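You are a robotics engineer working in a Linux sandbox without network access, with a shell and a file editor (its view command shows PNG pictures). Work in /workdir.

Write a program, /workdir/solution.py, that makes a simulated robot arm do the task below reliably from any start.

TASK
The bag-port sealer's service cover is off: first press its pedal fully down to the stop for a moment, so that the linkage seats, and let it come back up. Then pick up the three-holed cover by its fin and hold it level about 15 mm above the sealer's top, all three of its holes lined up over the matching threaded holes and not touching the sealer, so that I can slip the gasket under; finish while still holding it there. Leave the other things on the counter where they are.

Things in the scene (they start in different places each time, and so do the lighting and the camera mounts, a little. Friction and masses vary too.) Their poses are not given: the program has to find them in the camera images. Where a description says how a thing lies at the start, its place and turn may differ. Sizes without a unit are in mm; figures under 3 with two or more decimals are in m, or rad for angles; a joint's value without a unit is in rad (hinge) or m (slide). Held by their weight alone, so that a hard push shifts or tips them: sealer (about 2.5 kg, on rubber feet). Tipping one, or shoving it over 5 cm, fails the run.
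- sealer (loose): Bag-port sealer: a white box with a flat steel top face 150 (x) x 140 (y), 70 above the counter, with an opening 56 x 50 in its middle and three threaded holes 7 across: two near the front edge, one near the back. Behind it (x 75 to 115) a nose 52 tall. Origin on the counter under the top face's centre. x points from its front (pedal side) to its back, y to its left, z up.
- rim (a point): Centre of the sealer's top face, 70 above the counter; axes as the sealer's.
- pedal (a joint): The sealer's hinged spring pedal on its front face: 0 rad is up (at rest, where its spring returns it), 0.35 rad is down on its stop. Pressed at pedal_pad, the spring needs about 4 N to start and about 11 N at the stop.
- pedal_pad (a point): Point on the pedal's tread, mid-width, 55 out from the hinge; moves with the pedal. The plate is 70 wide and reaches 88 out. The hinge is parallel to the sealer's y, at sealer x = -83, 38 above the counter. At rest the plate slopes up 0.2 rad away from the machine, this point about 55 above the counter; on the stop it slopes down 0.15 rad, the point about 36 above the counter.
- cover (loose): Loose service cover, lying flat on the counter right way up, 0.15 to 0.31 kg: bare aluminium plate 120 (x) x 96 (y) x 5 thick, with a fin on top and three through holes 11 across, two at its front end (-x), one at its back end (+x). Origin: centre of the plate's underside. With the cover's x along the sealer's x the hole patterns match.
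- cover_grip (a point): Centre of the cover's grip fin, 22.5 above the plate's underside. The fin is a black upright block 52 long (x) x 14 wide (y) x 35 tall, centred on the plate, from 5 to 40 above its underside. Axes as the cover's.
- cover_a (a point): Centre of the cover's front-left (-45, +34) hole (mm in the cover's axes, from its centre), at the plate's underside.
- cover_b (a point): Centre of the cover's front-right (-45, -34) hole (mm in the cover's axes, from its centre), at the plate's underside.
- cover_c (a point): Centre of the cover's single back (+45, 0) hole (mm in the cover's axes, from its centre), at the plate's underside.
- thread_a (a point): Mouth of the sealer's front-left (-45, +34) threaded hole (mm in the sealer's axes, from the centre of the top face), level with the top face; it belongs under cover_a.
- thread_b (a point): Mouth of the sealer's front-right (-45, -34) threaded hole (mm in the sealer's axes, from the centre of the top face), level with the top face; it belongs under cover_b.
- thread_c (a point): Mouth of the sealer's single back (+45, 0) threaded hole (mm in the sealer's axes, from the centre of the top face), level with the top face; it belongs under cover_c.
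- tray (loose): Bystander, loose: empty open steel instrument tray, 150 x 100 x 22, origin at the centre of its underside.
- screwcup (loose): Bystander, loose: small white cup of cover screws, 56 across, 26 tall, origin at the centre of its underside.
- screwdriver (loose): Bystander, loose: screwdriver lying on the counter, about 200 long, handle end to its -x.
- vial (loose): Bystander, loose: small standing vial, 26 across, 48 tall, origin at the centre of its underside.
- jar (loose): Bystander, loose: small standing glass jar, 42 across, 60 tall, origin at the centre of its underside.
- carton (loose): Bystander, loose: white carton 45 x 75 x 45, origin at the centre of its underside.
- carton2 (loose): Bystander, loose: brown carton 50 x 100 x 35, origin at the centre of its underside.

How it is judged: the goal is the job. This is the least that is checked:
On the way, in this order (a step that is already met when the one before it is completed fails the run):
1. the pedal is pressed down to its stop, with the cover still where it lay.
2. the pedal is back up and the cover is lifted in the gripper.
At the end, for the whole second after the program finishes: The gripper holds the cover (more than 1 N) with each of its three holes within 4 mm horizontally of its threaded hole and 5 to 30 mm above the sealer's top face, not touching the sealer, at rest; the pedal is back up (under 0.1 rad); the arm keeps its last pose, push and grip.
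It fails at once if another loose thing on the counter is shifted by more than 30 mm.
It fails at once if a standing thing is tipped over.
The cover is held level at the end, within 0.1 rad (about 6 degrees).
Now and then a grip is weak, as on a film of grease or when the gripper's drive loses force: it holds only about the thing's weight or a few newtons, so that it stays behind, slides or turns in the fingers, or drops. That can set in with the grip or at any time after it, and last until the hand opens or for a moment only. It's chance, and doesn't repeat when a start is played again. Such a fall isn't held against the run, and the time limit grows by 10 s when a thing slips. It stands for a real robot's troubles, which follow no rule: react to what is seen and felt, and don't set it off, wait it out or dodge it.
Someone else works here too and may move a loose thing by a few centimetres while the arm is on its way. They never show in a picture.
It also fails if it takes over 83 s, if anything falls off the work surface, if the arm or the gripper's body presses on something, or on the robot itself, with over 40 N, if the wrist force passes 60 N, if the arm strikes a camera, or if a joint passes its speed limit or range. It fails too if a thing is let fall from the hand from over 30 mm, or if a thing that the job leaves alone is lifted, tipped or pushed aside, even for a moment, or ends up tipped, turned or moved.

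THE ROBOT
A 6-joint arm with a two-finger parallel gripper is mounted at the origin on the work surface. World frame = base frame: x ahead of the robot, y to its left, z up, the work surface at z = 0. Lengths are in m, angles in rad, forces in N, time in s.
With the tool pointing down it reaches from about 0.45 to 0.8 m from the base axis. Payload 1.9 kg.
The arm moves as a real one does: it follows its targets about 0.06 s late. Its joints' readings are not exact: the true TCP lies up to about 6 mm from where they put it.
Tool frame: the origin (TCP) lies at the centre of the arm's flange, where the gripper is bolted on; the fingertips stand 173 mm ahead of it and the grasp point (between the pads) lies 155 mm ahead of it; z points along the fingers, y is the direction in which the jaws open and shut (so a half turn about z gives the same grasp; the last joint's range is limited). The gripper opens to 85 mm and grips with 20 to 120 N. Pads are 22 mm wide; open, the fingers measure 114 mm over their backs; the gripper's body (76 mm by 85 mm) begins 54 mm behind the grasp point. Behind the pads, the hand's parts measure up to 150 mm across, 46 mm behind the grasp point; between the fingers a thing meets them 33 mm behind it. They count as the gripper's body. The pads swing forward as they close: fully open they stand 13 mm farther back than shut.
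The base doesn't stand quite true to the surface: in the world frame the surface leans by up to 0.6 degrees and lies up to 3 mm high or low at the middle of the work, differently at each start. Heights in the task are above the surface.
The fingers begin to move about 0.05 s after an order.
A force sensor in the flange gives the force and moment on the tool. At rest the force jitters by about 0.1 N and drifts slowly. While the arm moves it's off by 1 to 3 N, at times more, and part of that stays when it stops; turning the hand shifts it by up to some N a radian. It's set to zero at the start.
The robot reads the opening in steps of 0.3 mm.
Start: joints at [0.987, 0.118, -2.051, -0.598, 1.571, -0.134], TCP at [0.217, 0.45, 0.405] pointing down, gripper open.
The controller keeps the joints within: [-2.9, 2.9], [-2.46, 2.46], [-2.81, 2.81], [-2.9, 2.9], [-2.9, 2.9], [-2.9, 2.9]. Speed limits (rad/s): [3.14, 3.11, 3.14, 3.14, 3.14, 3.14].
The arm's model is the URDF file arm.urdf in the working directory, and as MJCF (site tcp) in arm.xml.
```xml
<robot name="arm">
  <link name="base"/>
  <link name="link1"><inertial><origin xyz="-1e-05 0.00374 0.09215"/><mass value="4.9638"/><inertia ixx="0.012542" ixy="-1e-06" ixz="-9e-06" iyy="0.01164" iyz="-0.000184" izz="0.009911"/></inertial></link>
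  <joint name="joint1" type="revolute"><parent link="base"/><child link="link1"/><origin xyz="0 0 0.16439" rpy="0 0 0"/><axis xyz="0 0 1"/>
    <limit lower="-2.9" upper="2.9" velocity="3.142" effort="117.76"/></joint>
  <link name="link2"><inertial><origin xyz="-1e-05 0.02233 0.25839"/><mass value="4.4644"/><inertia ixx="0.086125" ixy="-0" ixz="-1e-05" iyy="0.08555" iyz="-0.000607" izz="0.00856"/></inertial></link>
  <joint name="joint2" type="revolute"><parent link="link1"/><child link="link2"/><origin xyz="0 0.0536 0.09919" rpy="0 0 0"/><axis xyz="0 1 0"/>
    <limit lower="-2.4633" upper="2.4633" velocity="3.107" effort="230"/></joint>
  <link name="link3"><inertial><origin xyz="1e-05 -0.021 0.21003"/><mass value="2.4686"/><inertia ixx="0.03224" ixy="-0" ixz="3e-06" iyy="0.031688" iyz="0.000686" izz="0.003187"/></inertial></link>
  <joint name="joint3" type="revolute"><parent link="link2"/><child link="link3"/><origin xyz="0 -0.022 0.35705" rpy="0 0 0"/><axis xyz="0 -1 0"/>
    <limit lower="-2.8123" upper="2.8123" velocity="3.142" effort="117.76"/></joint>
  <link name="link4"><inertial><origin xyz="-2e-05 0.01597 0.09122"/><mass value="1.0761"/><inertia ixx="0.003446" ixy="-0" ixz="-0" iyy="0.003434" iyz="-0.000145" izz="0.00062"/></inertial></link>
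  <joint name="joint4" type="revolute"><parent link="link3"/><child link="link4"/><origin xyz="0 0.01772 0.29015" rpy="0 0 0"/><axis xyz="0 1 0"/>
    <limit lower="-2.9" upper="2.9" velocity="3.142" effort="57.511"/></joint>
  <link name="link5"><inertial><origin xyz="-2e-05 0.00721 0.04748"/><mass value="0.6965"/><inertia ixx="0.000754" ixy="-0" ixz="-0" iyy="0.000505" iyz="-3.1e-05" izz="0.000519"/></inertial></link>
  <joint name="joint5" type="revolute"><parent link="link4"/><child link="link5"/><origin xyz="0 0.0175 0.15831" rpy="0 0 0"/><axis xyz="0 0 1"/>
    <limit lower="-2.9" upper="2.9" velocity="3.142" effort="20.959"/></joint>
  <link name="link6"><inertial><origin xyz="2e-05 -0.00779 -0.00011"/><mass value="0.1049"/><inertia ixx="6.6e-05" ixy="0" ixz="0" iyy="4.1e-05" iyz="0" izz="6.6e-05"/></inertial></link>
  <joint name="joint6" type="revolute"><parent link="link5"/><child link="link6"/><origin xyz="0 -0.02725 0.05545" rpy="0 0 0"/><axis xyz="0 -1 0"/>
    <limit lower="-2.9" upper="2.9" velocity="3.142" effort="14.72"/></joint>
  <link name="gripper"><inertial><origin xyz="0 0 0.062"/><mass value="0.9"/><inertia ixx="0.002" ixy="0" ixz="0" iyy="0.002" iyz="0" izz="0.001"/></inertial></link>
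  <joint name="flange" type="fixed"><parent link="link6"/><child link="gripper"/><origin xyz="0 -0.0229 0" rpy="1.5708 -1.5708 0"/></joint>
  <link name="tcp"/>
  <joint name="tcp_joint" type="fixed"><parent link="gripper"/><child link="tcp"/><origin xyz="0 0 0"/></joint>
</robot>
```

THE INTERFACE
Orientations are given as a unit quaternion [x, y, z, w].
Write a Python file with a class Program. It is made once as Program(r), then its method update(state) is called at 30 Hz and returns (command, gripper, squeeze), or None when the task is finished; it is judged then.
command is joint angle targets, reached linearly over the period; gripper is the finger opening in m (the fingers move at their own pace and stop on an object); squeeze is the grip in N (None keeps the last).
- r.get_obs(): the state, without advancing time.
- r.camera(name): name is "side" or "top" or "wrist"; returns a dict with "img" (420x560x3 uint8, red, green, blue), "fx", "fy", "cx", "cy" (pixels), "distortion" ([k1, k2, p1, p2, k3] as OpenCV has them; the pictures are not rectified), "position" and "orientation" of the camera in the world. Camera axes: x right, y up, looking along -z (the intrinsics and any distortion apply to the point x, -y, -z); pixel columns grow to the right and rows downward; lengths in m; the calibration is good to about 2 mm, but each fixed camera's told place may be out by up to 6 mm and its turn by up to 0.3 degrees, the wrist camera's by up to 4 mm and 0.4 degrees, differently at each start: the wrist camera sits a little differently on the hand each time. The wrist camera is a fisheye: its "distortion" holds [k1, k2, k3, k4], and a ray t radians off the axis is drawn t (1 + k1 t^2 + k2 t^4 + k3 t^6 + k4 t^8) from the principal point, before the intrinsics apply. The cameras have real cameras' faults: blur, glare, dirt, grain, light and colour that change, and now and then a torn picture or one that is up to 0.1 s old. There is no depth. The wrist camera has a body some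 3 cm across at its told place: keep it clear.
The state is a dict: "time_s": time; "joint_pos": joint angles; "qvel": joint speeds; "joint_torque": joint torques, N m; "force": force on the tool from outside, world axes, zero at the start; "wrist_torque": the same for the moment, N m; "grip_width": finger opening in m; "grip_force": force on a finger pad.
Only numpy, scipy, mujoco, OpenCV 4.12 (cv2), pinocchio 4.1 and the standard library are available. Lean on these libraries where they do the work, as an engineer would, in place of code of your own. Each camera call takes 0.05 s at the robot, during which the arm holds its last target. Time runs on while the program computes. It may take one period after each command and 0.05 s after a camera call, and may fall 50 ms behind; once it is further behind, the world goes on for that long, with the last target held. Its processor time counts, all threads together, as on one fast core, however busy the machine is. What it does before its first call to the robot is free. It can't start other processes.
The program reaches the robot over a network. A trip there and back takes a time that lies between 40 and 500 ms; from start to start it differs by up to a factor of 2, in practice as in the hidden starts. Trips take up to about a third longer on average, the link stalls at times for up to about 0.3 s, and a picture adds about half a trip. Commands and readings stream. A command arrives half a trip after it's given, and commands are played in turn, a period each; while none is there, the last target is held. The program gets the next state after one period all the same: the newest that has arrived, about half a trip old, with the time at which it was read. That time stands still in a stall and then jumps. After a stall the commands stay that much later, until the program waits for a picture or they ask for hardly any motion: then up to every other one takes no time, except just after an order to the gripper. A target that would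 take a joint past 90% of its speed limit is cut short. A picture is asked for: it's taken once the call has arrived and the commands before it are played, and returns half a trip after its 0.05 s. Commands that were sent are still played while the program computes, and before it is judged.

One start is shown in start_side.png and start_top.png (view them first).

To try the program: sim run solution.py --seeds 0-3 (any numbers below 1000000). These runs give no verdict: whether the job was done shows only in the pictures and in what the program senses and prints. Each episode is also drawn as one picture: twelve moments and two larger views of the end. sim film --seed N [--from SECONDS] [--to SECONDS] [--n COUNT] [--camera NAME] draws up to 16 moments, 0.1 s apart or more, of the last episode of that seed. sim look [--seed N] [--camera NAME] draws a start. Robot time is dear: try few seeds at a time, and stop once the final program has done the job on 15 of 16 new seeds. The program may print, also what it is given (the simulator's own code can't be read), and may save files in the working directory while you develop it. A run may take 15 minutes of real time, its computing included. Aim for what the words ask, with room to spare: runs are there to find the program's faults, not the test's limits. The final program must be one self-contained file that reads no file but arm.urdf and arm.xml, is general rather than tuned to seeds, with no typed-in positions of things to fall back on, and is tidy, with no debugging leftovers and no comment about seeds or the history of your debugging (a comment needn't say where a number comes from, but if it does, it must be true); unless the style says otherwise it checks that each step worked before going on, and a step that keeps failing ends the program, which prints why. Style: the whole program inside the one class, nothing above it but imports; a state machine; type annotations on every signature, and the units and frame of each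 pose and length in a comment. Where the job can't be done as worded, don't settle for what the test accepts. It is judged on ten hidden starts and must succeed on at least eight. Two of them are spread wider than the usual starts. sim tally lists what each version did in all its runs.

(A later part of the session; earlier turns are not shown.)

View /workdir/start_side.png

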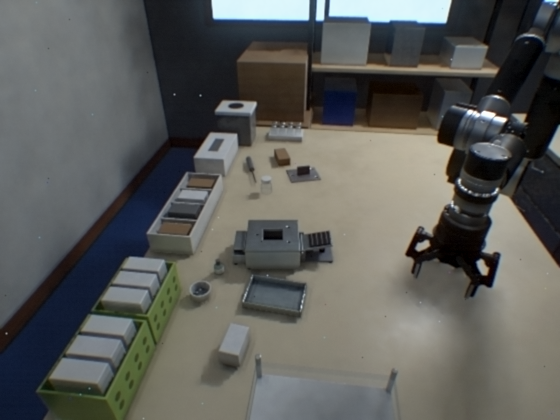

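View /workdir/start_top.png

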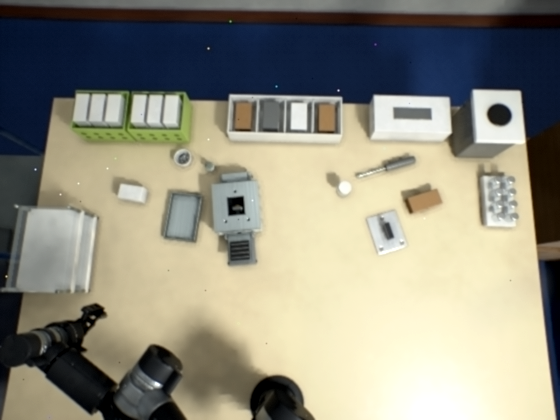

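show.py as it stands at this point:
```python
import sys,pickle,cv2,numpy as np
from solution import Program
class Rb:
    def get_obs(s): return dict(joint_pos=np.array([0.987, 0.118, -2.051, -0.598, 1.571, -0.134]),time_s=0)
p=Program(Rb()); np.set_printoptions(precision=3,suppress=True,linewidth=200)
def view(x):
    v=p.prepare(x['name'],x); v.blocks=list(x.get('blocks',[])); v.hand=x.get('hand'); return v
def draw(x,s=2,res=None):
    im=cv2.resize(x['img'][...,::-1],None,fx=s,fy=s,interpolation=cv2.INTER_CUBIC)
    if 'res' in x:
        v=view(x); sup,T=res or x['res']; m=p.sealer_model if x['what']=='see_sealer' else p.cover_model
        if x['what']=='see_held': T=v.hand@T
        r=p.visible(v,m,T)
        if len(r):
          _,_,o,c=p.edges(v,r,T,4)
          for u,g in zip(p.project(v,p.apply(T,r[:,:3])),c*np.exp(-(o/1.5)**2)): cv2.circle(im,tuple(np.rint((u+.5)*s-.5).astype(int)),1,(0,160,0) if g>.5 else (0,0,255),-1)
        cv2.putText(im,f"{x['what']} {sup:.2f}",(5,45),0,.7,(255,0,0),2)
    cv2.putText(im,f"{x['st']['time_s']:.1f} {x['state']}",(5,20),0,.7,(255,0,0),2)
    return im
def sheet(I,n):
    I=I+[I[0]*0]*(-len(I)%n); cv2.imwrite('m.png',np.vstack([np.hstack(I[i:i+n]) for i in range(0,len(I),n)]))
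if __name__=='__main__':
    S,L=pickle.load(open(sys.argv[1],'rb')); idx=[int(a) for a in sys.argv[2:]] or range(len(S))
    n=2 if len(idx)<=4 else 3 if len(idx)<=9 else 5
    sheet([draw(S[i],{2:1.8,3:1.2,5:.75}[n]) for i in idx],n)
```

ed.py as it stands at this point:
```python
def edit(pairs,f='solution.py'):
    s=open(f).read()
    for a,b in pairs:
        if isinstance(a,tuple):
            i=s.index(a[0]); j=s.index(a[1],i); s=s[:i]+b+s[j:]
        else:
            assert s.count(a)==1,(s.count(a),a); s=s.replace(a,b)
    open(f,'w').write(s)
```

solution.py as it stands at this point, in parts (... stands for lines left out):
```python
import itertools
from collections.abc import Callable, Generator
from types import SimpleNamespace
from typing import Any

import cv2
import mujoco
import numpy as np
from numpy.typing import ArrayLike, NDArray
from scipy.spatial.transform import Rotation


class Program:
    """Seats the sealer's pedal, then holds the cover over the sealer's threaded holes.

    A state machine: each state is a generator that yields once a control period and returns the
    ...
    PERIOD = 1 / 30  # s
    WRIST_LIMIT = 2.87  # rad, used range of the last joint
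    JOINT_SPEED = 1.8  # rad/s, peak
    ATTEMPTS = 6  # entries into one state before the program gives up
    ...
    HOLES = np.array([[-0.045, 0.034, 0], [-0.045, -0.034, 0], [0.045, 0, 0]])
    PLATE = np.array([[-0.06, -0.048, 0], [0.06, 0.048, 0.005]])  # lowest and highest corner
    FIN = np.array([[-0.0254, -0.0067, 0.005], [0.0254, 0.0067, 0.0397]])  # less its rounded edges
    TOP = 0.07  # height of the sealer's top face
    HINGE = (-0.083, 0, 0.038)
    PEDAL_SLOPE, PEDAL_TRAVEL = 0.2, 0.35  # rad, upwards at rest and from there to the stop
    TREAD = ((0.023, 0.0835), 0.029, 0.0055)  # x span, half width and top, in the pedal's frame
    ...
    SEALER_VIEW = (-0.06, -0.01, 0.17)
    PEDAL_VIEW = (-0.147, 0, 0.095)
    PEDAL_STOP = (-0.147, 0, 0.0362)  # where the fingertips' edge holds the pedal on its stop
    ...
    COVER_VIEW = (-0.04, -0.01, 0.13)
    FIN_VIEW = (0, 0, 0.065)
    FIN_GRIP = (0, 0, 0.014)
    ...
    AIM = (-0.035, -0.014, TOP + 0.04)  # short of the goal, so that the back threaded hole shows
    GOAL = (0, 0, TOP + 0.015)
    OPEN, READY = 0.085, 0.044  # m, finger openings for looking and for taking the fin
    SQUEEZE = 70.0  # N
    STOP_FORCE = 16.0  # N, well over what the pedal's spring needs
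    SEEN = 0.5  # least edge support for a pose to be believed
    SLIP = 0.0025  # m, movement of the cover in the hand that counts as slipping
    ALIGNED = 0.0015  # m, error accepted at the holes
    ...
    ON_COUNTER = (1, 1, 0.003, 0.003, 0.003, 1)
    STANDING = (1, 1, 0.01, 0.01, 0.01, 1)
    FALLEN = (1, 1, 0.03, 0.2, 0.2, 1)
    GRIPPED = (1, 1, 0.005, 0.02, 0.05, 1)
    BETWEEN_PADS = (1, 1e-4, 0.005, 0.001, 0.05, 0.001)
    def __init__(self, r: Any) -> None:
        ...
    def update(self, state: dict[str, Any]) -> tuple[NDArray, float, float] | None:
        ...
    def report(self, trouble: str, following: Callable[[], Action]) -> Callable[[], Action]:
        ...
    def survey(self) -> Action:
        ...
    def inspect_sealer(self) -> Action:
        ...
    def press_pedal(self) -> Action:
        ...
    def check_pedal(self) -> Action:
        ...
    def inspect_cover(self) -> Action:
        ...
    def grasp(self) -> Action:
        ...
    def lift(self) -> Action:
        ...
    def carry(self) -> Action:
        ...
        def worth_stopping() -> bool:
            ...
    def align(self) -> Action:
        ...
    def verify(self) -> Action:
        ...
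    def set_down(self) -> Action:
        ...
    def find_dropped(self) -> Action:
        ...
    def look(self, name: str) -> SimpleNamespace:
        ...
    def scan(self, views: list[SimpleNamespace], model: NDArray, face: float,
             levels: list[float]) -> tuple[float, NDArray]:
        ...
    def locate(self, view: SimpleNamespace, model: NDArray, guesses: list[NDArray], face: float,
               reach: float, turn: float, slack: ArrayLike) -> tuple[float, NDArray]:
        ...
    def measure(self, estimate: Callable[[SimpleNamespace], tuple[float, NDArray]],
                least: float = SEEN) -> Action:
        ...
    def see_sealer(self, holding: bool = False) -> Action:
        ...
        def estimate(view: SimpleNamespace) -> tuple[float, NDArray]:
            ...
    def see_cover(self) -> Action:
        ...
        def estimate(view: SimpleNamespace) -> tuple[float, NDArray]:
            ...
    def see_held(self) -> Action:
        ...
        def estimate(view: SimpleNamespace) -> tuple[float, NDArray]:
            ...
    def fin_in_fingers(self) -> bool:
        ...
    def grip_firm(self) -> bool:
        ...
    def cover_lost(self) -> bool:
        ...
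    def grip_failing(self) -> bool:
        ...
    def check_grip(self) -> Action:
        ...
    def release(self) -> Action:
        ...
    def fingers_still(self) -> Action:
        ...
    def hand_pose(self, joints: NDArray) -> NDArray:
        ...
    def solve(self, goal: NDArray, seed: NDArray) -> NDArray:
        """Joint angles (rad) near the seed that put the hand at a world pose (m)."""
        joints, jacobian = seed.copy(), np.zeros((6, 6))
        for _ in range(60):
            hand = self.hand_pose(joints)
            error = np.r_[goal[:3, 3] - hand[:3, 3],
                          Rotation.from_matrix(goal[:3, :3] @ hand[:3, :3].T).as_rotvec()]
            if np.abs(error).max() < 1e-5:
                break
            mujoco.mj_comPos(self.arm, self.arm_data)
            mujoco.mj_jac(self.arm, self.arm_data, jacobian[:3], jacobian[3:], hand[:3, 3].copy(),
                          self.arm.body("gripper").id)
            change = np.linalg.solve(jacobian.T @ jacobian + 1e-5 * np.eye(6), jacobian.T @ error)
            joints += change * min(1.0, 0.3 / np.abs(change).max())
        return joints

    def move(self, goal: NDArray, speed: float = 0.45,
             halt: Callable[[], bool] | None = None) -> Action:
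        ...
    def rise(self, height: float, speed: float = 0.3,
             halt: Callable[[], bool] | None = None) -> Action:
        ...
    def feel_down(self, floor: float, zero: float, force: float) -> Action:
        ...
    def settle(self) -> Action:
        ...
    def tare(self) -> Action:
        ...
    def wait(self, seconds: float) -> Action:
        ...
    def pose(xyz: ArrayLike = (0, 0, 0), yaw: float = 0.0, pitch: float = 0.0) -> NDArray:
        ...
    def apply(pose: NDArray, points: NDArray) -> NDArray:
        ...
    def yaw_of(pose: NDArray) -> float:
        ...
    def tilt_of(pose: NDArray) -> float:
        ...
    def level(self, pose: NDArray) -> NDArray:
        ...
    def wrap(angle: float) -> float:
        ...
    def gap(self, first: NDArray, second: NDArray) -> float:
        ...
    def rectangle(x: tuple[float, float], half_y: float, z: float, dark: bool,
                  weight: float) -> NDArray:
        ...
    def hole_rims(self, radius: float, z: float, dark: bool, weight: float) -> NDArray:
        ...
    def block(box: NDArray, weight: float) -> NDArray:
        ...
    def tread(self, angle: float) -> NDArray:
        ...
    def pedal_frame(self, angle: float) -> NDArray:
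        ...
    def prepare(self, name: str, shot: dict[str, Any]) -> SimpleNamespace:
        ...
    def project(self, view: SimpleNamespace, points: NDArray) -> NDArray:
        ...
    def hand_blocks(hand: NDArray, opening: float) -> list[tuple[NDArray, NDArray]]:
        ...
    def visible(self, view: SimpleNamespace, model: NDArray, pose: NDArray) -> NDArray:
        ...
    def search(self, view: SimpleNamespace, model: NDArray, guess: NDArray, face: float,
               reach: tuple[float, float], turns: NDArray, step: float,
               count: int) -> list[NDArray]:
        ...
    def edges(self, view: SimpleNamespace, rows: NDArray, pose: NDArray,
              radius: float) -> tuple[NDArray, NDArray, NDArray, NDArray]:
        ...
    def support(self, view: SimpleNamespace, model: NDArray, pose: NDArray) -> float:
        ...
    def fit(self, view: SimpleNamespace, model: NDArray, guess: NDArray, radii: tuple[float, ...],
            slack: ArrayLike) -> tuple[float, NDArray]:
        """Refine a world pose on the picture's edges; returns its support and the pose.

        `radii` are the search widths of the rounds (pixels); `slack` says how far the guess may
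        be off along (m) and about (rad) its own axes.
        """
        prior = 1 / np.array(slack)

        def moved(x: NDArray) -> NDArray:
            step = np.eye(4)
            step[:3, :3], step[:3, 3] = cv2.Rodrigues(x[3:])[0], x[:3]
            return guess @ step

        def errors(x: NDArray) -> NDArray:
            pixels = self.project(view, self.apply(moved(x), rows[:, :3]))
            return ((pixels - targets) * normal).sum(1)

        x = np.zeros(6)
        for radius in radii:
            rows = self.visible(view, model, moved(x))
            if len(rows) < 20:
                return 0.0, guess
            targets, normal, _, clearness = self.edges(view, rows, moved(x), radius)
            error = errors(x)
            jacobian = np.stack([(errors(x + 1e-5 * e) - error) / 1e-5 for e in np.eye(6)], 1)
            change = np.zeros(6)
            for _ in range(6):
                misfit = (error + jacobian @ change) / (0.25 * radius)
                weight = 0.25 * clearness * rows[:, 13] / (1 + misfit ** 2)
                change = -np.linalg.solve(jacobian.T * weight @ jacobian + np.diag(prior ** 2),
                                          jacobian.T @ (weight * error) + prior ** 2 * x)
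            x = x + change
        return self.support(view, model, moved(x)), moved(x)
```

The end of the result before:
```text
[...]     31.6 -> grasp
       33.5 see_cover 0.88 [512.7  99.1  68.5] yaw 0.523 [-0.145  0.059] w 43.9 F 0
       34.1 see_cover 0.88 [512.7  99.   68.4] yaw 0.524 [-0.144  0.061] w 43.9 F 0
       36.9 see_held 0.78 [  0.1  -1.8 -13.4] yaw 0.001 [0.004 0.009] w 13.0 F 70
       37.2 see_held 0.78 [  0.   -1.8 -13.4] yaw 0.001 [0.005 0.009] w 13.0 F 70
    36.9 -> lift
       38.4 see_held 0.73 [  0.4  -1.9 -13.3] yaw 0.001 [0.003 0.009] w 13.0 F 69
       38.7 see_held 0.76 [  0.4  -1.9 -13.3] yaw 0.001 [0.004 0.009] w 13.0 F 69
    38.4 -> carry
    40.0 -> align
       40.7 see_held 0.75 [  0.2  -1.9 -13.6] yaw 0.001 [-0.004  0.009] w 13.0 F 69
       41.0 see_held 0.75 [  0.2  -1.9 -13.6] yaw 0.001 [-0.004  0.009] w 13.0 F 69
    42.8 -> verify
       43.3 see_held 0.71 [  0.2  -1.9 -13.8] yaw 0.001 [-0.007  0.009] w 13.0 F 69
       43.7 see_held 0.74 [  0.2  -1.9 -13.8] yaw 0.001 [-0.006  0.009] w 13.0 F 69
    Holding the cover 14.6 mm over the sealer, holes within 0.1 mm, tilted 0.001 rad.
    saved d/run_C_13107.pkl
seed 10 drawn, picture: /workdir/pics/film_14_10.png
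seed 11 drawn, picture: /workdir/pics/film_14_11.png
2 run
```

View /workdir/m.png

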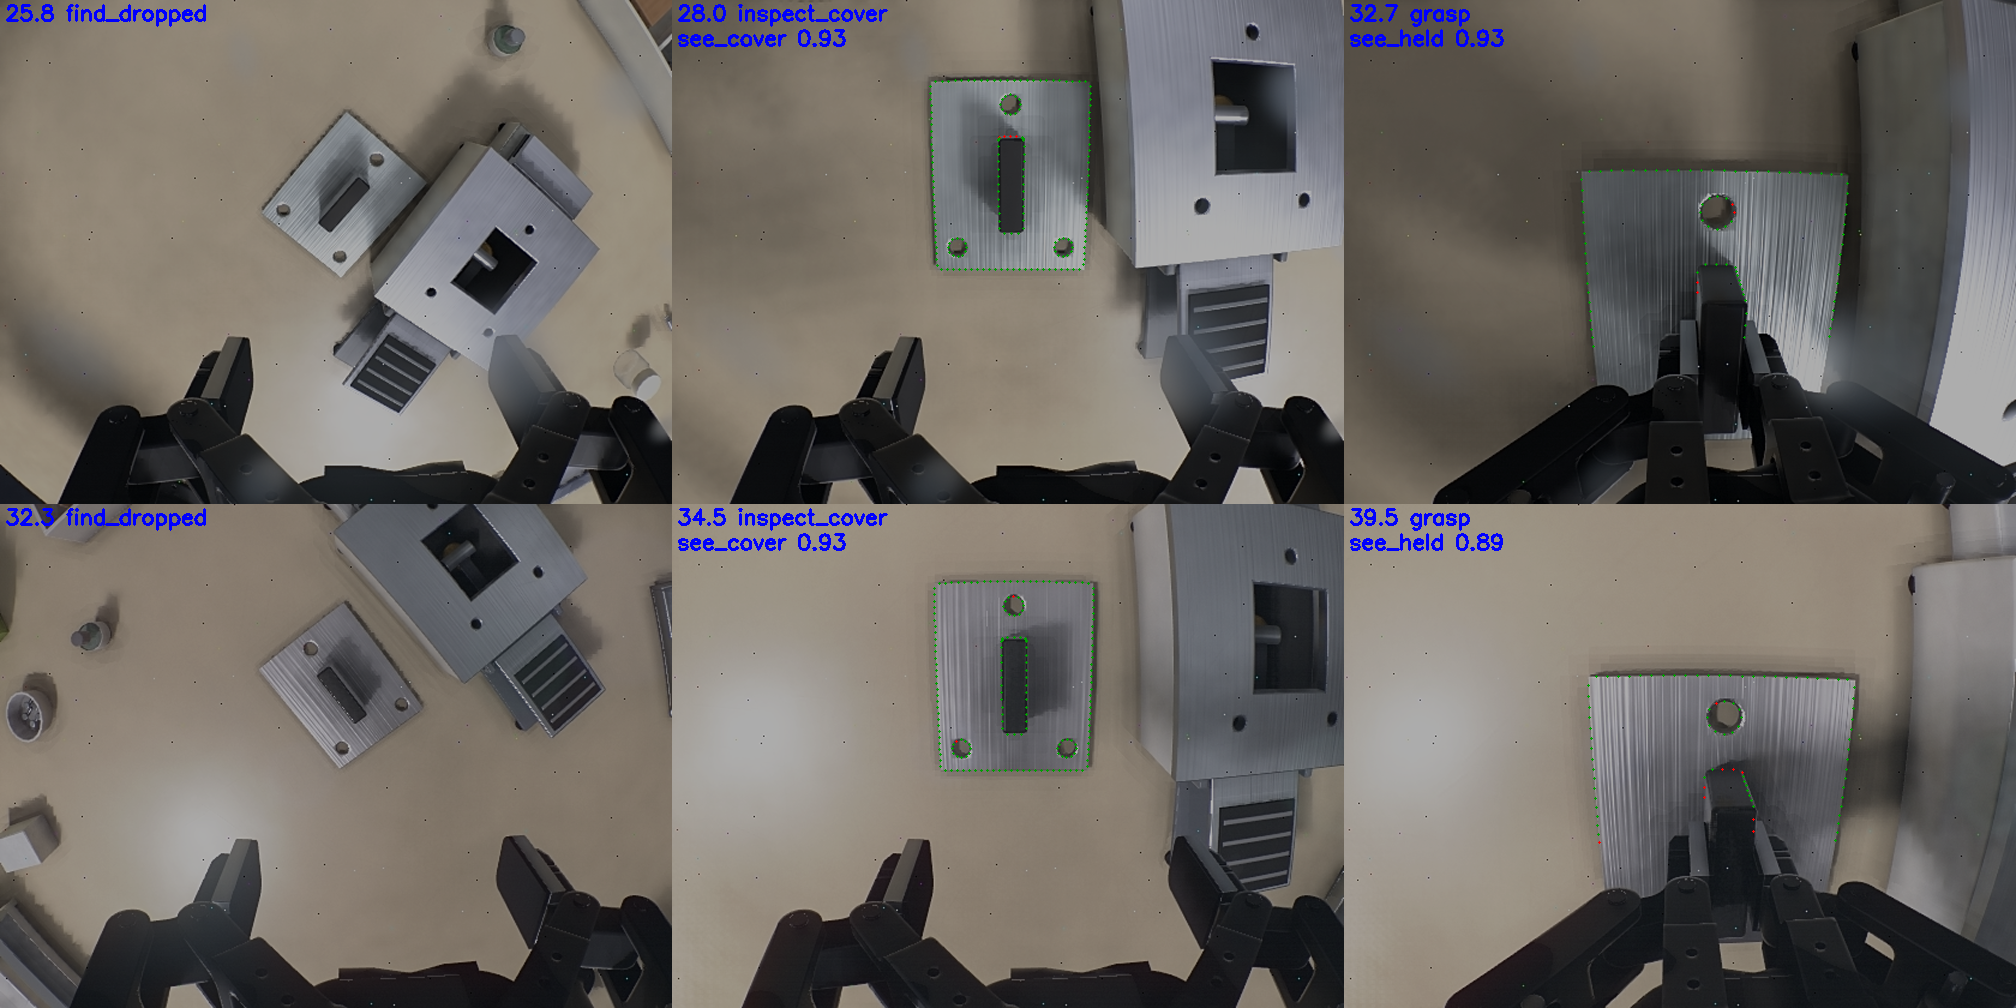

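```bash
cd /workdir; cat > t2.py <<'E'
from show import *
import glob
for f in sorted(glob.glob('d/run_*.pkl')):
    S,L=pickle.load(open(f,'rb')); out=f[6:-4].ljust(9)
    truth={'s':[x for x in S if x.get('what')=='see_sealer'][0]['res'][1],'c':[x for x in S if x.get('what')=='see_cover'][0]['res'][1]}
    for k,m,face in [('s',np.vstack([p.sealer_model,p.tread(0.)]),.07),('c',p.cover_model,.005)]:
        for x in S[:2]:
            v=view(x); F=[p.fit(v,m,T,(4,3,2.5),p.ON_COUNTER) for T in p.search(v,m,p.pose([.58,0,0]),face,(.24,.54),np.arange(60)*np.pi/30,.003,4)]
            g=max([s for s,T in F if p.gap(T,truth[k])<.055]+[0]); fl=max([s for s,T in F if p.gap(T,truth[k])>.055 and np.linalg.norm((T-truth[k])[:3,3])<.05]+[0]); o=max([s for s,T in F if np.linalg.norm((T-truth[k])[:3,3])>.05]+[0])
            out+=f" |{k} {x['name']} {g:.2f} flip {fl:.2f} oth {o:.2f}"
    x=[x for x in S if x['state']=='check_pedal'][-1]
    print(out,np.array([p.support(view(x),p.tread(a),x['res'][1]) for a in (0,.03,.06,.12,.2,.33)]).round(2))
E
python t2.py
```

```text
A_1067    |s top 0.94 flip 0.60 oth 0.00 |s side 0.83 flip 0.59 oth 0.46 |c top 0.82 flip 0.62 oth 0.59 |c side 0.83 flip 0.62 oth 0.00 [0.93 0.77 0.64 0.54 0.48 0.25]
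A_81044   |s top 0.90 flip 0.58 oth 0.00 |s side 0.84 flip 0.59 oth 0.47 |c top 0.82 flip 0.60 oth 0.64 |c side 0.92 flip 0.70 oth 0.59 [0.76 0.83 0.69 0.57 0.48 0.24]
B_77329   |s top 0.94 flip 0.61 oth 0.00 |s side 0.84 flip 0.55 oth 0.00 |c top 0.88 flip 0.66 oth 0.59 |c side 0.74 flip 0.70 oth 0.55 [0.95 0.85 0.7  0.58 0.47 0.22]
C_13107   |s top 0.89 flip 0.56 oth 0.00 |s side 0.87 flip 0.57 oth 0.00 |c top 0.88 flip 0.68 oth 0.68 |c side 0.81 flip 0.63 oth 0.00 [0.85 0.85 0.67 0.53 0.45 0.29]
C_37785   |s top 0.94 flip 0.60 oth 0.00 |s side 0.93 flip 0.62 oth 0.48 |c top 0.92 flip 0.69 oth 0.50 |c side 0.94 flip 0.76 oth 0.53 [0.87 0.79 0.62 0.53 0.44 0.27]
C_43347   |s top 0.93 flip 0.60 oth 0.00 |s side 0.83 flip 0.55 oth 0.00 |c top 0.86 flip 0.69 oth 0.70 |c side 0.92 flip 0.73 oth 0.60 [0.89 0.79 0.63 0.55 0.48 0.27]
C_76178   |s top 0.92 flip 0.60 oth 0.00 |s side 0.78 flip 0.57 oth 0.00 |c top 0.93 flip 0.68 oth 0.60 |c side 0.77 flip 0.70 oth 0.59 [0.92 0.77 0.65 0.54 0.46 0.1 ]
a_46625   |s top 0.84 flip 0.52 oth 0.00 |s side 0.83 flip 0.55 oth 0.00 |c top 0.97 flip 0.74 oth 0.57 |c side 0.82 flip 0.74 oth 0.51 [0.76 0.63 0.5  0.42 0.37 0.3 ]
b_28837   |s top 0.93 flip 0.62 oth 0.00 |s side 0.88 flip 0.58 oth 0.00 |c top 0.91 flip 0.66 oth 0.58 |c side 0.75 flip 0.75 oth 0.55 [0.65 0.49 0.4  0.33 0.33 0.31]
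b_80679   |s top 0.93 flip 0.62 oth 0.38 |s side 0.73 flip 0.55 oth 0.00 |c top 0.77 flip 0.62 oth 0.52 |c side 0.84 flip 0.72 oth 0.52 [0.77 0.7  0.59 0.54 0.46 0.28]
b_84104   |s top 0.93 flip 0.58 oth 0.00 |s side 0.76 flip 0.53 oth 0.00 |c top 0.86 flip 0.61 oth 0.57 |c side 0.72 flip 0.70 oth 0.64 [0.87 0.85 0.67 0.54 0.46 0.29]
b_89316   |s top 0.93 flip 0.60 oth 0.00 |s side 0.82 flip 0.57 oth 0.00 |c top 0.93 flip 0.72 oth 0.52 |c side 0.74 flip 0.70 oth 0.00 [0.91 0.8  0.65 0.55 0.48 0.28]
```

```bash
cd /workdir; cp solution.py old_solution.py; python - <<'E'
from ed import edit
edit([
('from scipy.spatial','from scipy.optimize import least_squares\nfrom scipy.spatial'),
(('        joints, jacobian = seed.copy()','    def move'),'''        def errors(joints: NDArray) -> NDArray:
            offset = np.linalg.inv(goal) @ self.hand_pose(joints)
            return np.r_[offset[:3, 3], 0.3 * Rotation.from_matrix(offset[:3, :3]).as_rotvec(),
                         1e-3 * (joints - seed)]

        return least_squares(errors, seed, method="lm", xtol=1e-5, max_nfev=200).x

'''),
(('        prior = 1 / np.array(slack)','        def moved'),''),
(('        def errors(x: NDArray) -> NDArray:\n            pixels','        return self.support(view, model, moved(x))'),'''        def errors(x: NDArray) -> NDArray:
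            pixels = self.project(view, self.apply(moved(x), rows[:, :3]))
            misfit = ((pixels - targets) * normal).sum(1) / scale
            cauchy = np.sign(misfit) * np.sqrt(np.log1p(misfit ** 2))
            return np.r_[0.5 * scale * np.sqrt(clearness * rows[:, 13]) * cauchy, x / slack]

        x = np.zeros(6)
        for radius in radii:
            rows = self.visible(view, model, moved(x))
            if len(rows) < 20:
                return 0.0, guess
            targets, normal, _, clearness = self.edges(view, rows, moved(x), radius)
            scale = 0.25 * radius  # pixels; edges much farther off than this count little
            x = least_squares(errors, x, method="lm", x_scale="jac", ftol=0.003, max_nfev=50).x
'''),
])
E
cat > t3.py <<'E'
from show import *
import glob,time,old_solution
o=old_solution.Program(Rb()); G={}; tt=np.zeros(2)
for f in sorted(glob.glob('d/run_[bABC]*.pkl')):
    S,L=pickle.load(open(f,'rb'))
    for x in S[::2]+S[1::6]:
        if 'res' not in x or x['res'][0]<.5: continue
        v=view(x); w=x['what']; T=x['res'][1]; R=[]
        for k,q in enumerate((o,p)):
            t=time.time()
            if w=='see_held': R.append(q.fit(v,q.cover_model,v.hand@x['held'],(10,6,4,3),q.BETWEEN_PADS if x['state'] in('align','verify') else q.GRIPPED))
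            else: R.append(q.fit(v,q.sealer_model if w=='see_sealer' else q.cover_model,q.level(T)@q.pose([.002,-.002,.002],.04),(12,8,5,3,3),q.STANDING if p.tilt_of(T)<.05 else q.FALLEN))
            tt[k]+=time.time()-t
        G.setdefault(w,[]).append((p.gap(R[0][1],R[1][1])*1e3,R[1][0]-R[0][0]))
for w,g in G.items(): g=np.array(g); print(w,len(g),np.percentile(g[:,0],[50,95,100]),np.percentile(g[:,1],[0,50,100]))
print(tt)
# kinematics over a wide spread
rng=np.random.default_rng(0); worst=0; sp=0; t=time.time(); n=0; Q=[]
for i in range(60):
    r,a=rng.uniform(.37,.8),rng.uniform(-.9,.9); g=p.pose([r*np.cos(a),r*np.sin(a),rng.uniform(.01,.25)],rng.uniform(-np.pi,np.pi),rng.uniform(-.3,.3)*(i%4==0))
    q=p.joints
    for _ in p.move(g): sp=max(sp,np.abs(p.joints-q).max()*30); q=p.joints; n+=1; Q.append(q)
    h=p.hand_pose(q); worst=max(worst,np.linalg.norm((h-g)[:3,3]))
print('pos err',worst,'speed',sp,'ms/step',(time.time()-t)/n*1e3,np.min(Q,0),np.max(Q,0))
E
python t3.py
```

```text
see_sealer 67 [0.007 0.026 0.561] [-0.006  0.     0.018]
see_cover 41 [0.008 0.05  0.133] [-0.001 -0.     0.003]
see_held 81 [0.02  0.099 0.291] [-0.782  0.     0.731]
[4.762 6.384]
pos err 1.7167219767490003e-05 speed 1.9230763253083758 ms/step 2.8605397354771136 [-0.997 -0.414 -2.706 -1.863  1.442 -2.87 ] [ 0.987  1.133 -0.77  -0.082  1.781  2.87 ]
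```

```bash
cd /workdir; sed -i "s/v=view(x); w=x\['what'\];/v=view(x); w=x['what']; v.blocks=v.blocks[:5] if w=='see_held' else v.blocks;/" t3.py; python t3.py | head -3; sed -n 1,470p solution.py
```

```text
see_sealer 67 [0.007 0.026 0.561] [-0.006  0.     0.018]
see_cover 41 [0.008 0.05  0.133] [-0.001 -0.     0.003]
see_held 81 [0.02  0.096 0.291] [-0.026 -0.     0.007]
import itertools
from collections.abc import Callable, Generator
from types import SimpleNamespace
from typing import Any

import cv2
import mujoco
import numpy as np
from numpy.typing import ArrayLike, NDArray
from scipy.optimize import least_squares
from scipy.spatial.transform import Rotation


class Program:
    """Seats the sealer's pedal, then holds the cover over the sealer's threaded holes.

    A state machine: each state is a generator that yields once a control period and returns the
    next state. The usual order is survey, inspect_sealer, press_pedal, check_pedal,
    inspect_cover, grasp, lift, carry, align, verify. A slipping grip leads to set_down, a dropped
    cover to find_dropped, and both back to inspect_cover.

    Poses are 4x4 matrices; lengths are in m, angles in rad, forces in N. The "hand" frame has its
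    origin between the shut fingertips, x as the tool's (towards the wrist camera) and z back up
    the fingers, so that a hand pointing down has the same axes as the thing it is over.
    """

    Action = Generator[None, None, Any]  # runs over control periods and may return a result

    PERIOD = 1 / 30  # s
    WRIST_LIMIT = 2.87  # rad, used range of the last joint
    JOINT_SPEED = 1.8  # rad/s, peak
    ATTEMPTS = 6  # entries into one state before the program gives up

    # The things, in their own frames (m).
    HOLES = np.array([[-0.045, 0.034, 0], [-0.045, -0.034, 0], [0.045, 0, 0]])
    PLATE = np.array([[-0.06, -0.048, 0], [0.06, 0.048, 0.005]])  # lowest and highest corner
    FIN = np.array([[-0.0254, -0.0067, 0.005], [0.0254, 0.0067, 0.0397]])  # less its rounded edges
    TOP = 0.07  # height of the sealer's top face
    HINGE = (-0.083, 0, 0.038)
    PEDAL_SLOPE, PEDAL_TRAVEL = 0.2, 0.35  # rad, upwards at rest and from there to the stop
    TREAD = ((0.023, 0.0835), 0.029, 0.0055)  # x span, half width and top, in the pedal's frame

    # Hand positions in the sealer's frame (m).
    SEALER_VIEW = (-0.06, -0.01, 0.17)
    PEDAL_VIEW = (-0.147, 0, 0.095)
    PEDAL_STOP = (-0.147, 0, 0.0362)  # where the fingertips' edge holds the pedal on its stop
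    # Hand positions in the cover's frame (m).
    COVER_VIEW = (-0.04, -0.01, 0.13)
    FIN_VIEW = (0, 0, 0.065)
    FIN_GRIP = (0, 0, 0.014)
    # Cover positions in the sealer's frame (m).
    AIM = (-0.035, -0.014, TOP + 0.04)  # short of the goal, so that the back threaded hole shows
    GOAL = (0, 0, TOP + 0.015)

    OPEN, READY = 0.085, 0.044  # m, finger openings for looking and for taking the fin
    SQUEEZE = 70.0  # N
    STOP_FORCE = 16.0  # N, well over what the pedal's spring needs
    SEEN = 0.5  # least edge support for a pose to be believed
    SLIP = 0.0025  # m, movement of the cover in the hand that counts as slipping
    ALIGNED = 0.0015  # m, error accepted at the holes

    # How far a fit may stray from its guess: along (m) and about (rad) the thing's x, y and z.
    ON_COUNTER = (1, 1, 0.003, 0.003, 0.003, 1)
    STANDING = (1, 1, 0.01, 0.01, 0.01, 1)
    FALLEN = (1, 1, 0.03, 0.2, 0.2, 1)
    GRIPPED = (1, 1, 0.005, 0.02, 0.05, 1)
    BETWEEN_PADS = (1, 1e-4, 0.005, 0.001, 0.05, 0.001)

    def __init__(self, r: Any) -> None:
        cv2.setNumThreads(1)
        self.arm = mujoco.MjModel.from_xml_path("arm.xml")
        self.arm_data = mujoco.MjData(self.arm)
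        self.hand_in_tool = self.pose([0, 0, 0.173]) @ np.diag([1.0, -1, -1, 1])
        # The rims of the holes and of the opening are chamfered, so they look a little larger.
        self.sealer_model = np.vstack([
            self.rectangle((-0.075, 0.075), 0.07, self.TOP, dark=False, weight=1.0),
            self.rectangle((-0.029, 0.029), 0.026, self.TOP, dark=True, weight=0.7),
            self.hole_rims(0.004, self.TOP, dark=True, weight=2.0)])
        self.cover_model = np.vstack([
            self.rectangle((-0.06, 0.06), 0.048, 0.005, dark=False, weight=1.0),
            self.hole_rims(0.006, 0.005, dark=False, weight=1.5),
            self.block(self.FIN, weight=0.7)])

        self.robot = r
        self.obs = r.get_obs()
        self.home = self.hand_pose(self.obs["joint_pos"])  # world; clear of the fixed cameras' view
        self.joints = np.array(self.obs["joint_pos"])  # rad, the targets being sent
        self.opening = self.OPEN
        self.camera_in_hand: NDArray | None = None
        self.sealer = self.cover = np.eye(4)  # world poses, as last seen
        # The cover in the hand frame: at a good grip, at the present grip's start, as last seen.
        self.good_grip = self.gripped = self.held = np.linalg.inv(self.pose(self.FIN_GRIP))
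        self.rest = np.eye(4)  # world pose at which a slipping cover can be set down
        self.counter = 0.0  # m, world height of the counter as the wrist camera sees it
        self.pedal_seated = False
        self.view = SimpleNamespace()  # the latest picture
        self.entries: dict[str, int] = {}
        self.trouble = ""
        self.action = self.survey()

    def update(self, state: dict[str, Any]) -> tuple[NDArray, float, float] | None:
        """One control period: joint targets (rad), finger opening (m) and squeeze (N)."""
        self.obs = state
        while True:
            try:
                next(self.action)
                return self.joints.copy(), self.opening, self.SQUEEZE
            except StopIteration as ended:
                following = ended.value
            if following is None:
                return None
            name = following.__name__
            self.entries[name] = self.entries.get(name, 0) + 1
            if self.entries[name] > self.ATTEMPTS:
                print(f"Giving up after {self.ATTEMPTS} tries of {name}: {self.trouble}.")
                return None
            self.action = following()

    def report(self, trouble: str, following: Callable[[], Action]) -> Callable[[], Action]:
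        """Say what went wrong and pass on the state that deals with it."""
        self.trouble = trouble
        print(f"{self.obs['time_s']:.1f} s: {trouble}; next: {following.__name__}")
        return following

    # ------------------------------------------------------------------ states

    def survey(self) -> Action:
        """Find the sealer and the cover roughly, in the fixed cameras."""
        if self.entries:
            yield from self.rise(self.home[2, 3])
            yield from self.move(self.home)
        yield from self.wait(0.1)
        views = [self.look("top"), self.look("side")]
        if not self.pedal_seated:
            model = np.vstack([self.sealer_model, self.tread(0.0)])
            support, self.sealer = self.scan(views, model, self.TOP, [0.0])
            if support < self.SEEN:
                return self.report("the fixed cameras do not show the sealer", self.survey)
        levels = [0.0, self.TOP] if "lift" in self.entries else [0.0]
        support, self.cover = self.scan(views, self.cover_model, self.PLATE[1, 2], levels)
        if support < self.SEEN:
            return self.report("the fixed cameras do not show the cover", self.survey)
        return self.inspect_cover if self.pedal_seated else self.inspect_sealer

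    def inspect_sealer(self) -> Action:
        """Measure the sealer from above with the wrist camera."""
        yield from self.move(self.level(self.sealer) @ self.pose(self.SEALER_VIEW))
        if not (yield from self.see_sealer()):
            return self.report("the wrist camera does not show the sealer", self.survey)
        self.counter = self.sealer[2, 3]
        return self.press_pedal

    def press_pedal(self) -> Action:
        """Push the pedal to its stop with the shut fingertips, dwell, and let it up."""
        self.opening = 0.0
        aimed = self.sealer
        yield from self.move(aimed @ self.pose(self.PEDAL_VIEW))
        yield from self.fingers_still()
        if not (yield from self.see_sealer()) or self.gap(aimed, self.sealer) > 0.008:
            self.opening = self.OPEN
            yield from self.rise(self.counter + self.SEALER_VIEW[2])
            return self.report("the sealer is not where it was", self.inspect_sealer)
        stop = self.sealer @ self.pose(self.PEDAL_STOP)
        zero = yield from self.tare()
        yield from self.move(self.pose([0, 0, 0.007]) @ stop, speed=0.07,
                             halt=lambda: self.obs["force"][2] - zero > self.STOP_FORCE)
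        touched = yield from self.feel_down(stop[2, 3] - 0.01, zero, self.STOP_FORCE)
        yield from self.wait(0.5)
        short = self.hand_pose(self.obs["joint_pos"])[2, 3] - stop[2, 3]
        push = self.obs["force"][2] - zero
        yield from self.move(self.sealer @ self.pose(self.PEDAL_VIEW), speed=0.1)
        self.opening = self.OPEN
        if not touched or short > 0.0055:
            yield from self.rise(self.counter + self.SEALER_VIEW[2])
            return self.report("the pedal's stop was not felt where it should be",
                               self.inspect_sealer)
        print(f"Pedal on its stop with {push:.0f} N, {short * 1e3:+.1f} mm from the height seen.")
        self.pedal_seated = True
        return self.check_pedal

    def check_pedal(self) -> Action:
        """See that the pedal has come back up."""
        yield from self.move(self.level(self.sealer) @ self.pose(self.SEALER_VIEW))
        view = yield from self.see_sealer()
        if not view:
            return self.report("the wrist camera does not show the sealer", self.check_pedal)
        angles = np.arange(0, self.PEDAL_TRAVEL, 0.03)
        angle = max(angles, key=lambda a: self.support(view, self.tread(a), self.sealer))
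        if angle > 0.1:
            return self.report("the pedal has not come back up", self.check_pedal)
        return self.inspect_cover

    def inspect_cover(self) -> Action:
        """Measure the cover, and which way round it lies, with the wrist camera."""
        self.opening = self.OPEN
        above = self.cover @ self.pose(self.COVER_VIEW)
        above[2, 3] = max(above[2, 3], self.counter + self.TOP + 0.06)
        yield from self.rise(min(above[2, 3], self.counter + self.TOP + 0.06))
        yield from self.move(above)
        aimed = self.cover
        if not (yield from self.see_cover()):
            return self.report("the wrist camera does not show the cover", self.survey)
        if abs(self.wrap(self.yaw_of(self.cover) - self.yaw_of(aimed))) > 0.8:
            return self.report("the cover lies another way round", self.inspect_cover)
        return self.grasp

    def grasp(self) -> Action:
        """Take the fin, after a last look from just above it."""
        self.opening = self.READY
        aimed = self.cover
        yield from self.move(aimed @ self.pose(self.FIN_VIEW), speed=0.2)
        if not (yield from self.see_cover()) or self.gap(aimed, self.cover) > 0.008:
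            return self.report("the cover is not where it was", self.inspect_cover)
        zero = yield from self.tare()
        blocked = yield from self.move(self.cover @ self.pose(self.FIN_GRIP), speed=0.07,
                                       halt=lambda: self.obs["force"][2] - zero > 10)
        if blocked:
            return self.report("the fingers struck something", self.inspect_cover)
        yield from self.settle()
        self.opening = 0.0
        yield from self.fingers_still()
        self.held = self.good_grip
        if self.grip_failing() or not (yield from self.see_held()) or self.grip_failing():
            yield from self.release()
            return self.report("the fin is not gripped firmly", self.inspect_cover)
        self.gripped = self.held
        self.rest = self.hand_pose(self.joints) @ self.held
        return self.lift

    def lift(self) -> Action:
        """Lift the cover a little and see that it comes along."""
        yield from self.rise(self.hand_pose(self.joints)[2, 3] + 0.018, speed=0.06)
        recovery = yield from self.check_grip()
        if recovery:
            return recovery
        self.good_grip = self.gripped = self.held
        return self.carry

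    def carry(self) -> Action:
        """Take the cover over the sealer."""
        def worth_stopping() -> bool:
            # Close to the sealer a weak grip is better taken on over its top than held at its edge.
            far = np.linalg.norm((self.hand_pose(self.joints) - aim)[:2, 3]) > 0.2
            return self.grip_failing() if far else self.cover_lost()

        aim = self.sealer @ self.pose(self.AIM) @ np.linalg.inv(self.held)
        droop = 0.08 * np.sin(self.tilt_of(self.rest))
        if (yield from self.rise(aim[2, 3] + droop, speed=0.15, halt=self.grip_failing)):
            return (yield from self.check_grip()) or self.carry
        if (yield from self.move(aim, speed=0.35, halt=worth_stopping)):
            return (yield from self.check_grip()) or self.carry
        self.rest = self.sealer @ self.pose([0, 0, self.TOP])
        return self.align

    def align(self) -> Action:
        """Measure cover and sealer in the same pictures and bring the holes into line."""
        yield from self.move(self.sealer @ self.pose(self.AIM) @ np.linalg.inv(self.held),
                             speed=0.15, halt=self.cover_lost)
        aimed = self.sealer
        recovery = yield from self.check_grip()
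        if recovery:
            return recovery
        if not (yield from self.see_sealer(holding=True)):
            return self.report("the sealer does not show under the cover", self.align)
        self.rest = self.sealer @ self.pose([0, 0, self.TOP])
        if self.gap(aimed, self.sealer) > 0.008:
            return self.report("the sealer is not where it was", self.align)
        yield from self.move(self.sealer @ self.pose(self.GOAL) @ np.linalg.inv(self.held),
                             speed=0.08, halt=self.cover_lost)
        return self.verify

    def verify(self) -> Action:
        """Finish if the cover is still firm in the hand and lined up."""
        recovery = yield from self.check_grip()
        if recovery:
            return recovery
        view = self.view
        view.blocks += [(view.hand @ self.held, self.PLATE), (view.hand @ self.held, self.FIN)]
        support, sealer = self.fit(view, self.sealer_model, self.sealer, (6, 4, 3),
                                   (1, 1, 5e-4, 0.002, 0.002, 1))
        if support < 0.35 or self.gap(sealer, self.sealer) > 0.003:
            return self.report("the sealer is not where it was", self.align)
        cover = np.linalg.inv(self.sealer @ self.pose(self.GOAL)) @ view.hand @ self.held
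        offsets = self.apply(cover, self.HOLES) - self.HOLES
        error = np.linalg.norm(offsets[:, :2], axis=1).max()
        if error > self.ALIGNED or np.abs(offsets[:, 2]).max() > 0.003:
            return self.report("the holes are not lined up", self.align)
        print(f"Holding the cover {(self.GOAL[2] - self.TOP + cover[2, 3]) * 1e3:.1f} mm over the "
              f"sealer, holes within {error * 1e3:.1f} mm, tilted {self.tilt_of(cover):.3f} rad.")
        return None

    def set_down(self) -> Action:
        """Put a slipping cover on what is under it and let go, so as to grip it afresh."""
        resting = self.rest @ np.linalg.inv(self.held)
        above = resting.copy()
        above[2, 3] = max(resting[2, 3], self.hand_pose(self.joints)[2, 3])
        halted = yield from self.move(above, speed=0.25, halt=self.cover_lost)
        zero = yield from self.tare()
        halted = halted or (yield from self.move(
            self.pose([0, 0, 0.003]) @ resting, speed=0.08,
            halt=lambda: self.cover_lost() or self.obs["force"][2] - zero > 10))
        if not halted:
            yield from self.feel_down(resting[2, 3], zero, 6.0)
        yield from self.release()
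        if halted:
            return self.find_dropped
        self.cover = self.rest
        return self.inspect_cover

    def find_dropped(self) -> Action:
        """Look from high up for a cover that has left the fingers, lying flat or propped up."""
        self.opening = self.OPEN
        yield from self.rise(self.counter + self.TOP + 0.06)
        fell = self.level(self.cover)
        fell[2, 3] = self.counter
        yield from self.move(fell @ self.pose([-0.02, 0, 0.25]))
        yield from self.settle()
        view = self.look("wrist")
        flat = [fell, fell @ self.pose([0, 0, self.TOP])]
        propped = [fell @ self.pose([0, 0, 0.06 * np.sin(tilt)], a, tilt) @ self.pose(yaw=-a)
                   for tilt in (0.35, 0.7) for a in np.arange(8) * np.pi / 4]
        for guesses, enough in ((flat, 0.65), (propped, self.SEEN)):
            support, pose = self.locate(view, self.cover_model, guesses, self.PLATE[1, 2], 0.11,
                                        np.pi, self.FALLEN)
            if support > enough:
                self.cover = pose
                return self.inspect_cover
        return self.report("the cover is not under the hand", self.survey)

    # ------------------------------------------------------------------ looking

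    def look(self, name: str) -> SimpleNamespace:
        """Take a picture. A wrist picture also gets the hand's world pose and what it hides."""
        view = self.prepare(name, self.robot.camera(name))
        self.obs = self.robot.get_obs()
        if view.wrist:
            if self.camera_in_hand is None:
                self.camera_in_hand = np.linalg.inv(self.hand_pose(self.obs["joint_pos"])) @ view.pose
            view.hand = view.pose @ np.linalg.inv(self.camera_in_hand)
            view.blocks = self.hand_blocks(view.hand, self.obs["grip_width"])
        self.view = view
        return view

    def scan(self, views: list[SimpleNamespace], model: NDArray, face: float,
             levels: list[float]) -> tuple[float, NDArray]:
        """Support and world pose of a thing anywhere in reach, standing at one of `levels` (m)."""
        found = []
        for view, level in itertools.product(views, levels):
            for pose in self.search(view, model, self.pose([0.58, 0, level]), face, (0.24, 0.54),
                                    np.arange(60) * np.pi / 30, 0.003, 4):
                found.append((view, *self.fit(view, model, pose, (4, 3, 2.5), self.ON_COUNTER)))
        # A find that the other camera confirms beats one that only looks good in one.
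        merits = [support + 0.5 * max([0.0] + [s for v, s, p in found
                                               if v is not view and self.gap(p, pose) < 0.03])
                  for view, support, pose in found]
        return found[int(np.argmax(merits))][1:]

    def locate(self, view: SimpleNamespace, model: NDArray, guesses: list[NDArray], face: float,
               reach: float, turn: float, slack: ArrayLike) -> tuple[float, NDArray]:
        """Support and world pose of a thing within reach (m) and turn (rad) of any guess."""
        poses = [pose for guess in guesses
                 for pose in self.search(view, model, guess, face, (reach, reach),
                                         np.arange(-turn, turn, 0.09), 0.0025,
                                         3 if len(guesses) < 3 else 1)]
        return max((self.fit(view, model, pose, (12, 8, 5, 3, 3), slack) for pose in poses),
                   key=lambda found: found[0])

    def measure(self, estimate: Callable[[SimpleNamespace], tuple[float, NDArray]],
                least: float = SEEN) -> Action:
        """A pose on which two wrist pictures agree, or None. Guards against torn pictures."""
        yield from self.settle()
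        poses = []
        for _ in range(4):
            support, pose = estimate(self.look("wrist"))
            if support > least:
                if any(self.gap(pose, other) < 0.0015 for other in poses):
                    return pose
                poses.append(pose)
            yield
        return None

    def see_sealer(self, holding: bool = False) -> Action:
        """Update the sealer's pose; returns the picture, or None if it was not seen."""
        def estimate(view: SimpleNamespace) -> tuple[float, NDArray]:
            if holding:
                cover = view.hand @ self.held
                view.blocks += [(cover, self.PLATE * 1.03), (cover, self.FIN)]
            guess = self.level(self.sealer)
            found = self.fit(view, self.sealer_model, guess, (8, 5, 3, 3), self.STANDING)
            if found[0] > 0.7:
                return found
            return max(found, self.locate(view, self.sealer_model, [guess], self.TOP, 0.07, 0.45,
                                          self.STANDING), key=lambda item: item[0])

        pose = yield from self.measure(estimate)
        if pose is None:
            return None
        self.sealer = pose
        return self.view

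    def see_cover(self) -> Action:
        """Update the pose of the lying cover; returns whether it was seen."""
        def estimate(view: SimpleNamespace) -> tuple[float, NDArray]:
            slack = self.FALLEN if "find_dropped" in self.entries else self.STANDING
            return self.locate(view, self.cover_model, [self.cover], self.PLATE[1, 2], 0.07, np.pi,
                               slack)

        pose = yield from self.measure(estimate)
        if pose is not None:
            self.cover = pose
        return pose is not None

    def see_held(self) -> Action:
        """Update the cover's pose in the hand; returns whether it was seen there.

        Over the sealer the plate's outline is metal on metal and may show only in part, so there
        the fit is left only the freedom that the pads leave the fin.
        """
        def estimate(view: SimpleNamespace) -> tuple[float, NDArray]:
            over_counter = view.hand[2, 3] < self.counter + self.TOP
            slack = self.GRIPPED if over_counter else self.BETWEEN_PADS
            best = self.fit(view, self.cover_model, view.hand @ self.held, (10, 6, 4, 3), slack)
            if best[0] < 0.6:
                for slide, pitch in itertools.product((0, 0.015), (0, -0.2, 0.2, -0.4, 0.4)):
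                    guess = (view.hand @ self.held @ self.pose([0, 0, 0.022 - slide], pitch=pitch)
                             @ self.pose([0, 0, -0.022]))
                    found = self.fit(view, self.cover_model, guess, (16, 10, 6, 3), slack)
                    if found[0] > best[0] + 0.05:
                        best = found
            return best[0], np.linalg.inv(view.hand) @ best[1]

        pose = yield from self.measure(estimate, least=0.35)
        if pose is not None:
            self.held = pose
        return pose is not None

    # ------------------------------------------------------------------ the grip

    def fin_in_fingers(self) -> bool:
        """Whether the fingers stand as far apart as the fin is thick."""
        return 0.009 < self.obs["grip_width"] < 0.0165

    def grip_firm(self) -> bool:
        """Whether the pads press with a fair share of the squeeze asked for."""
        return self.obs["grip_force"] > 0.25 * self.SQUEEZE

    def cover_lost(self) -> bool:
        """Whether the fingers are empty. While they are not, notes where the cover is."""
        if self.fin_in_fingers():
            self.cover = self.hand_pose(self.obs["joint_pos"]) @ self.held
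        return not self.fin_in_fingers()

    def grip_failing(self) -> bool:
        """Whether the fingers' own readings show a weak or empty grip."""
        return self.cover_lost() or not self.grip_firm()

    def check_grip(self) -> Action:
        """The state that deals with a failed grip, or None if the cover sits as it was gripped."""
        seen = self.fin_in_fingers() and (yield from self.see_held())
        if self.cover_lost():
            return self.report("the cover has left the fingers", self.find_dropped)
        if not seen or self.gap(self.held, self.gripped) > self.SLIP:
            return self.report("the cover has slipped in the fingers", self.set_down)
        if not self.grip_firm():
            return self.report("the grip has lost its force", self.set_down)
        return None

    def release(self) -> Action:
        """Open the fingers and draw them back off the fin."""
        self.opening = self.READY
```

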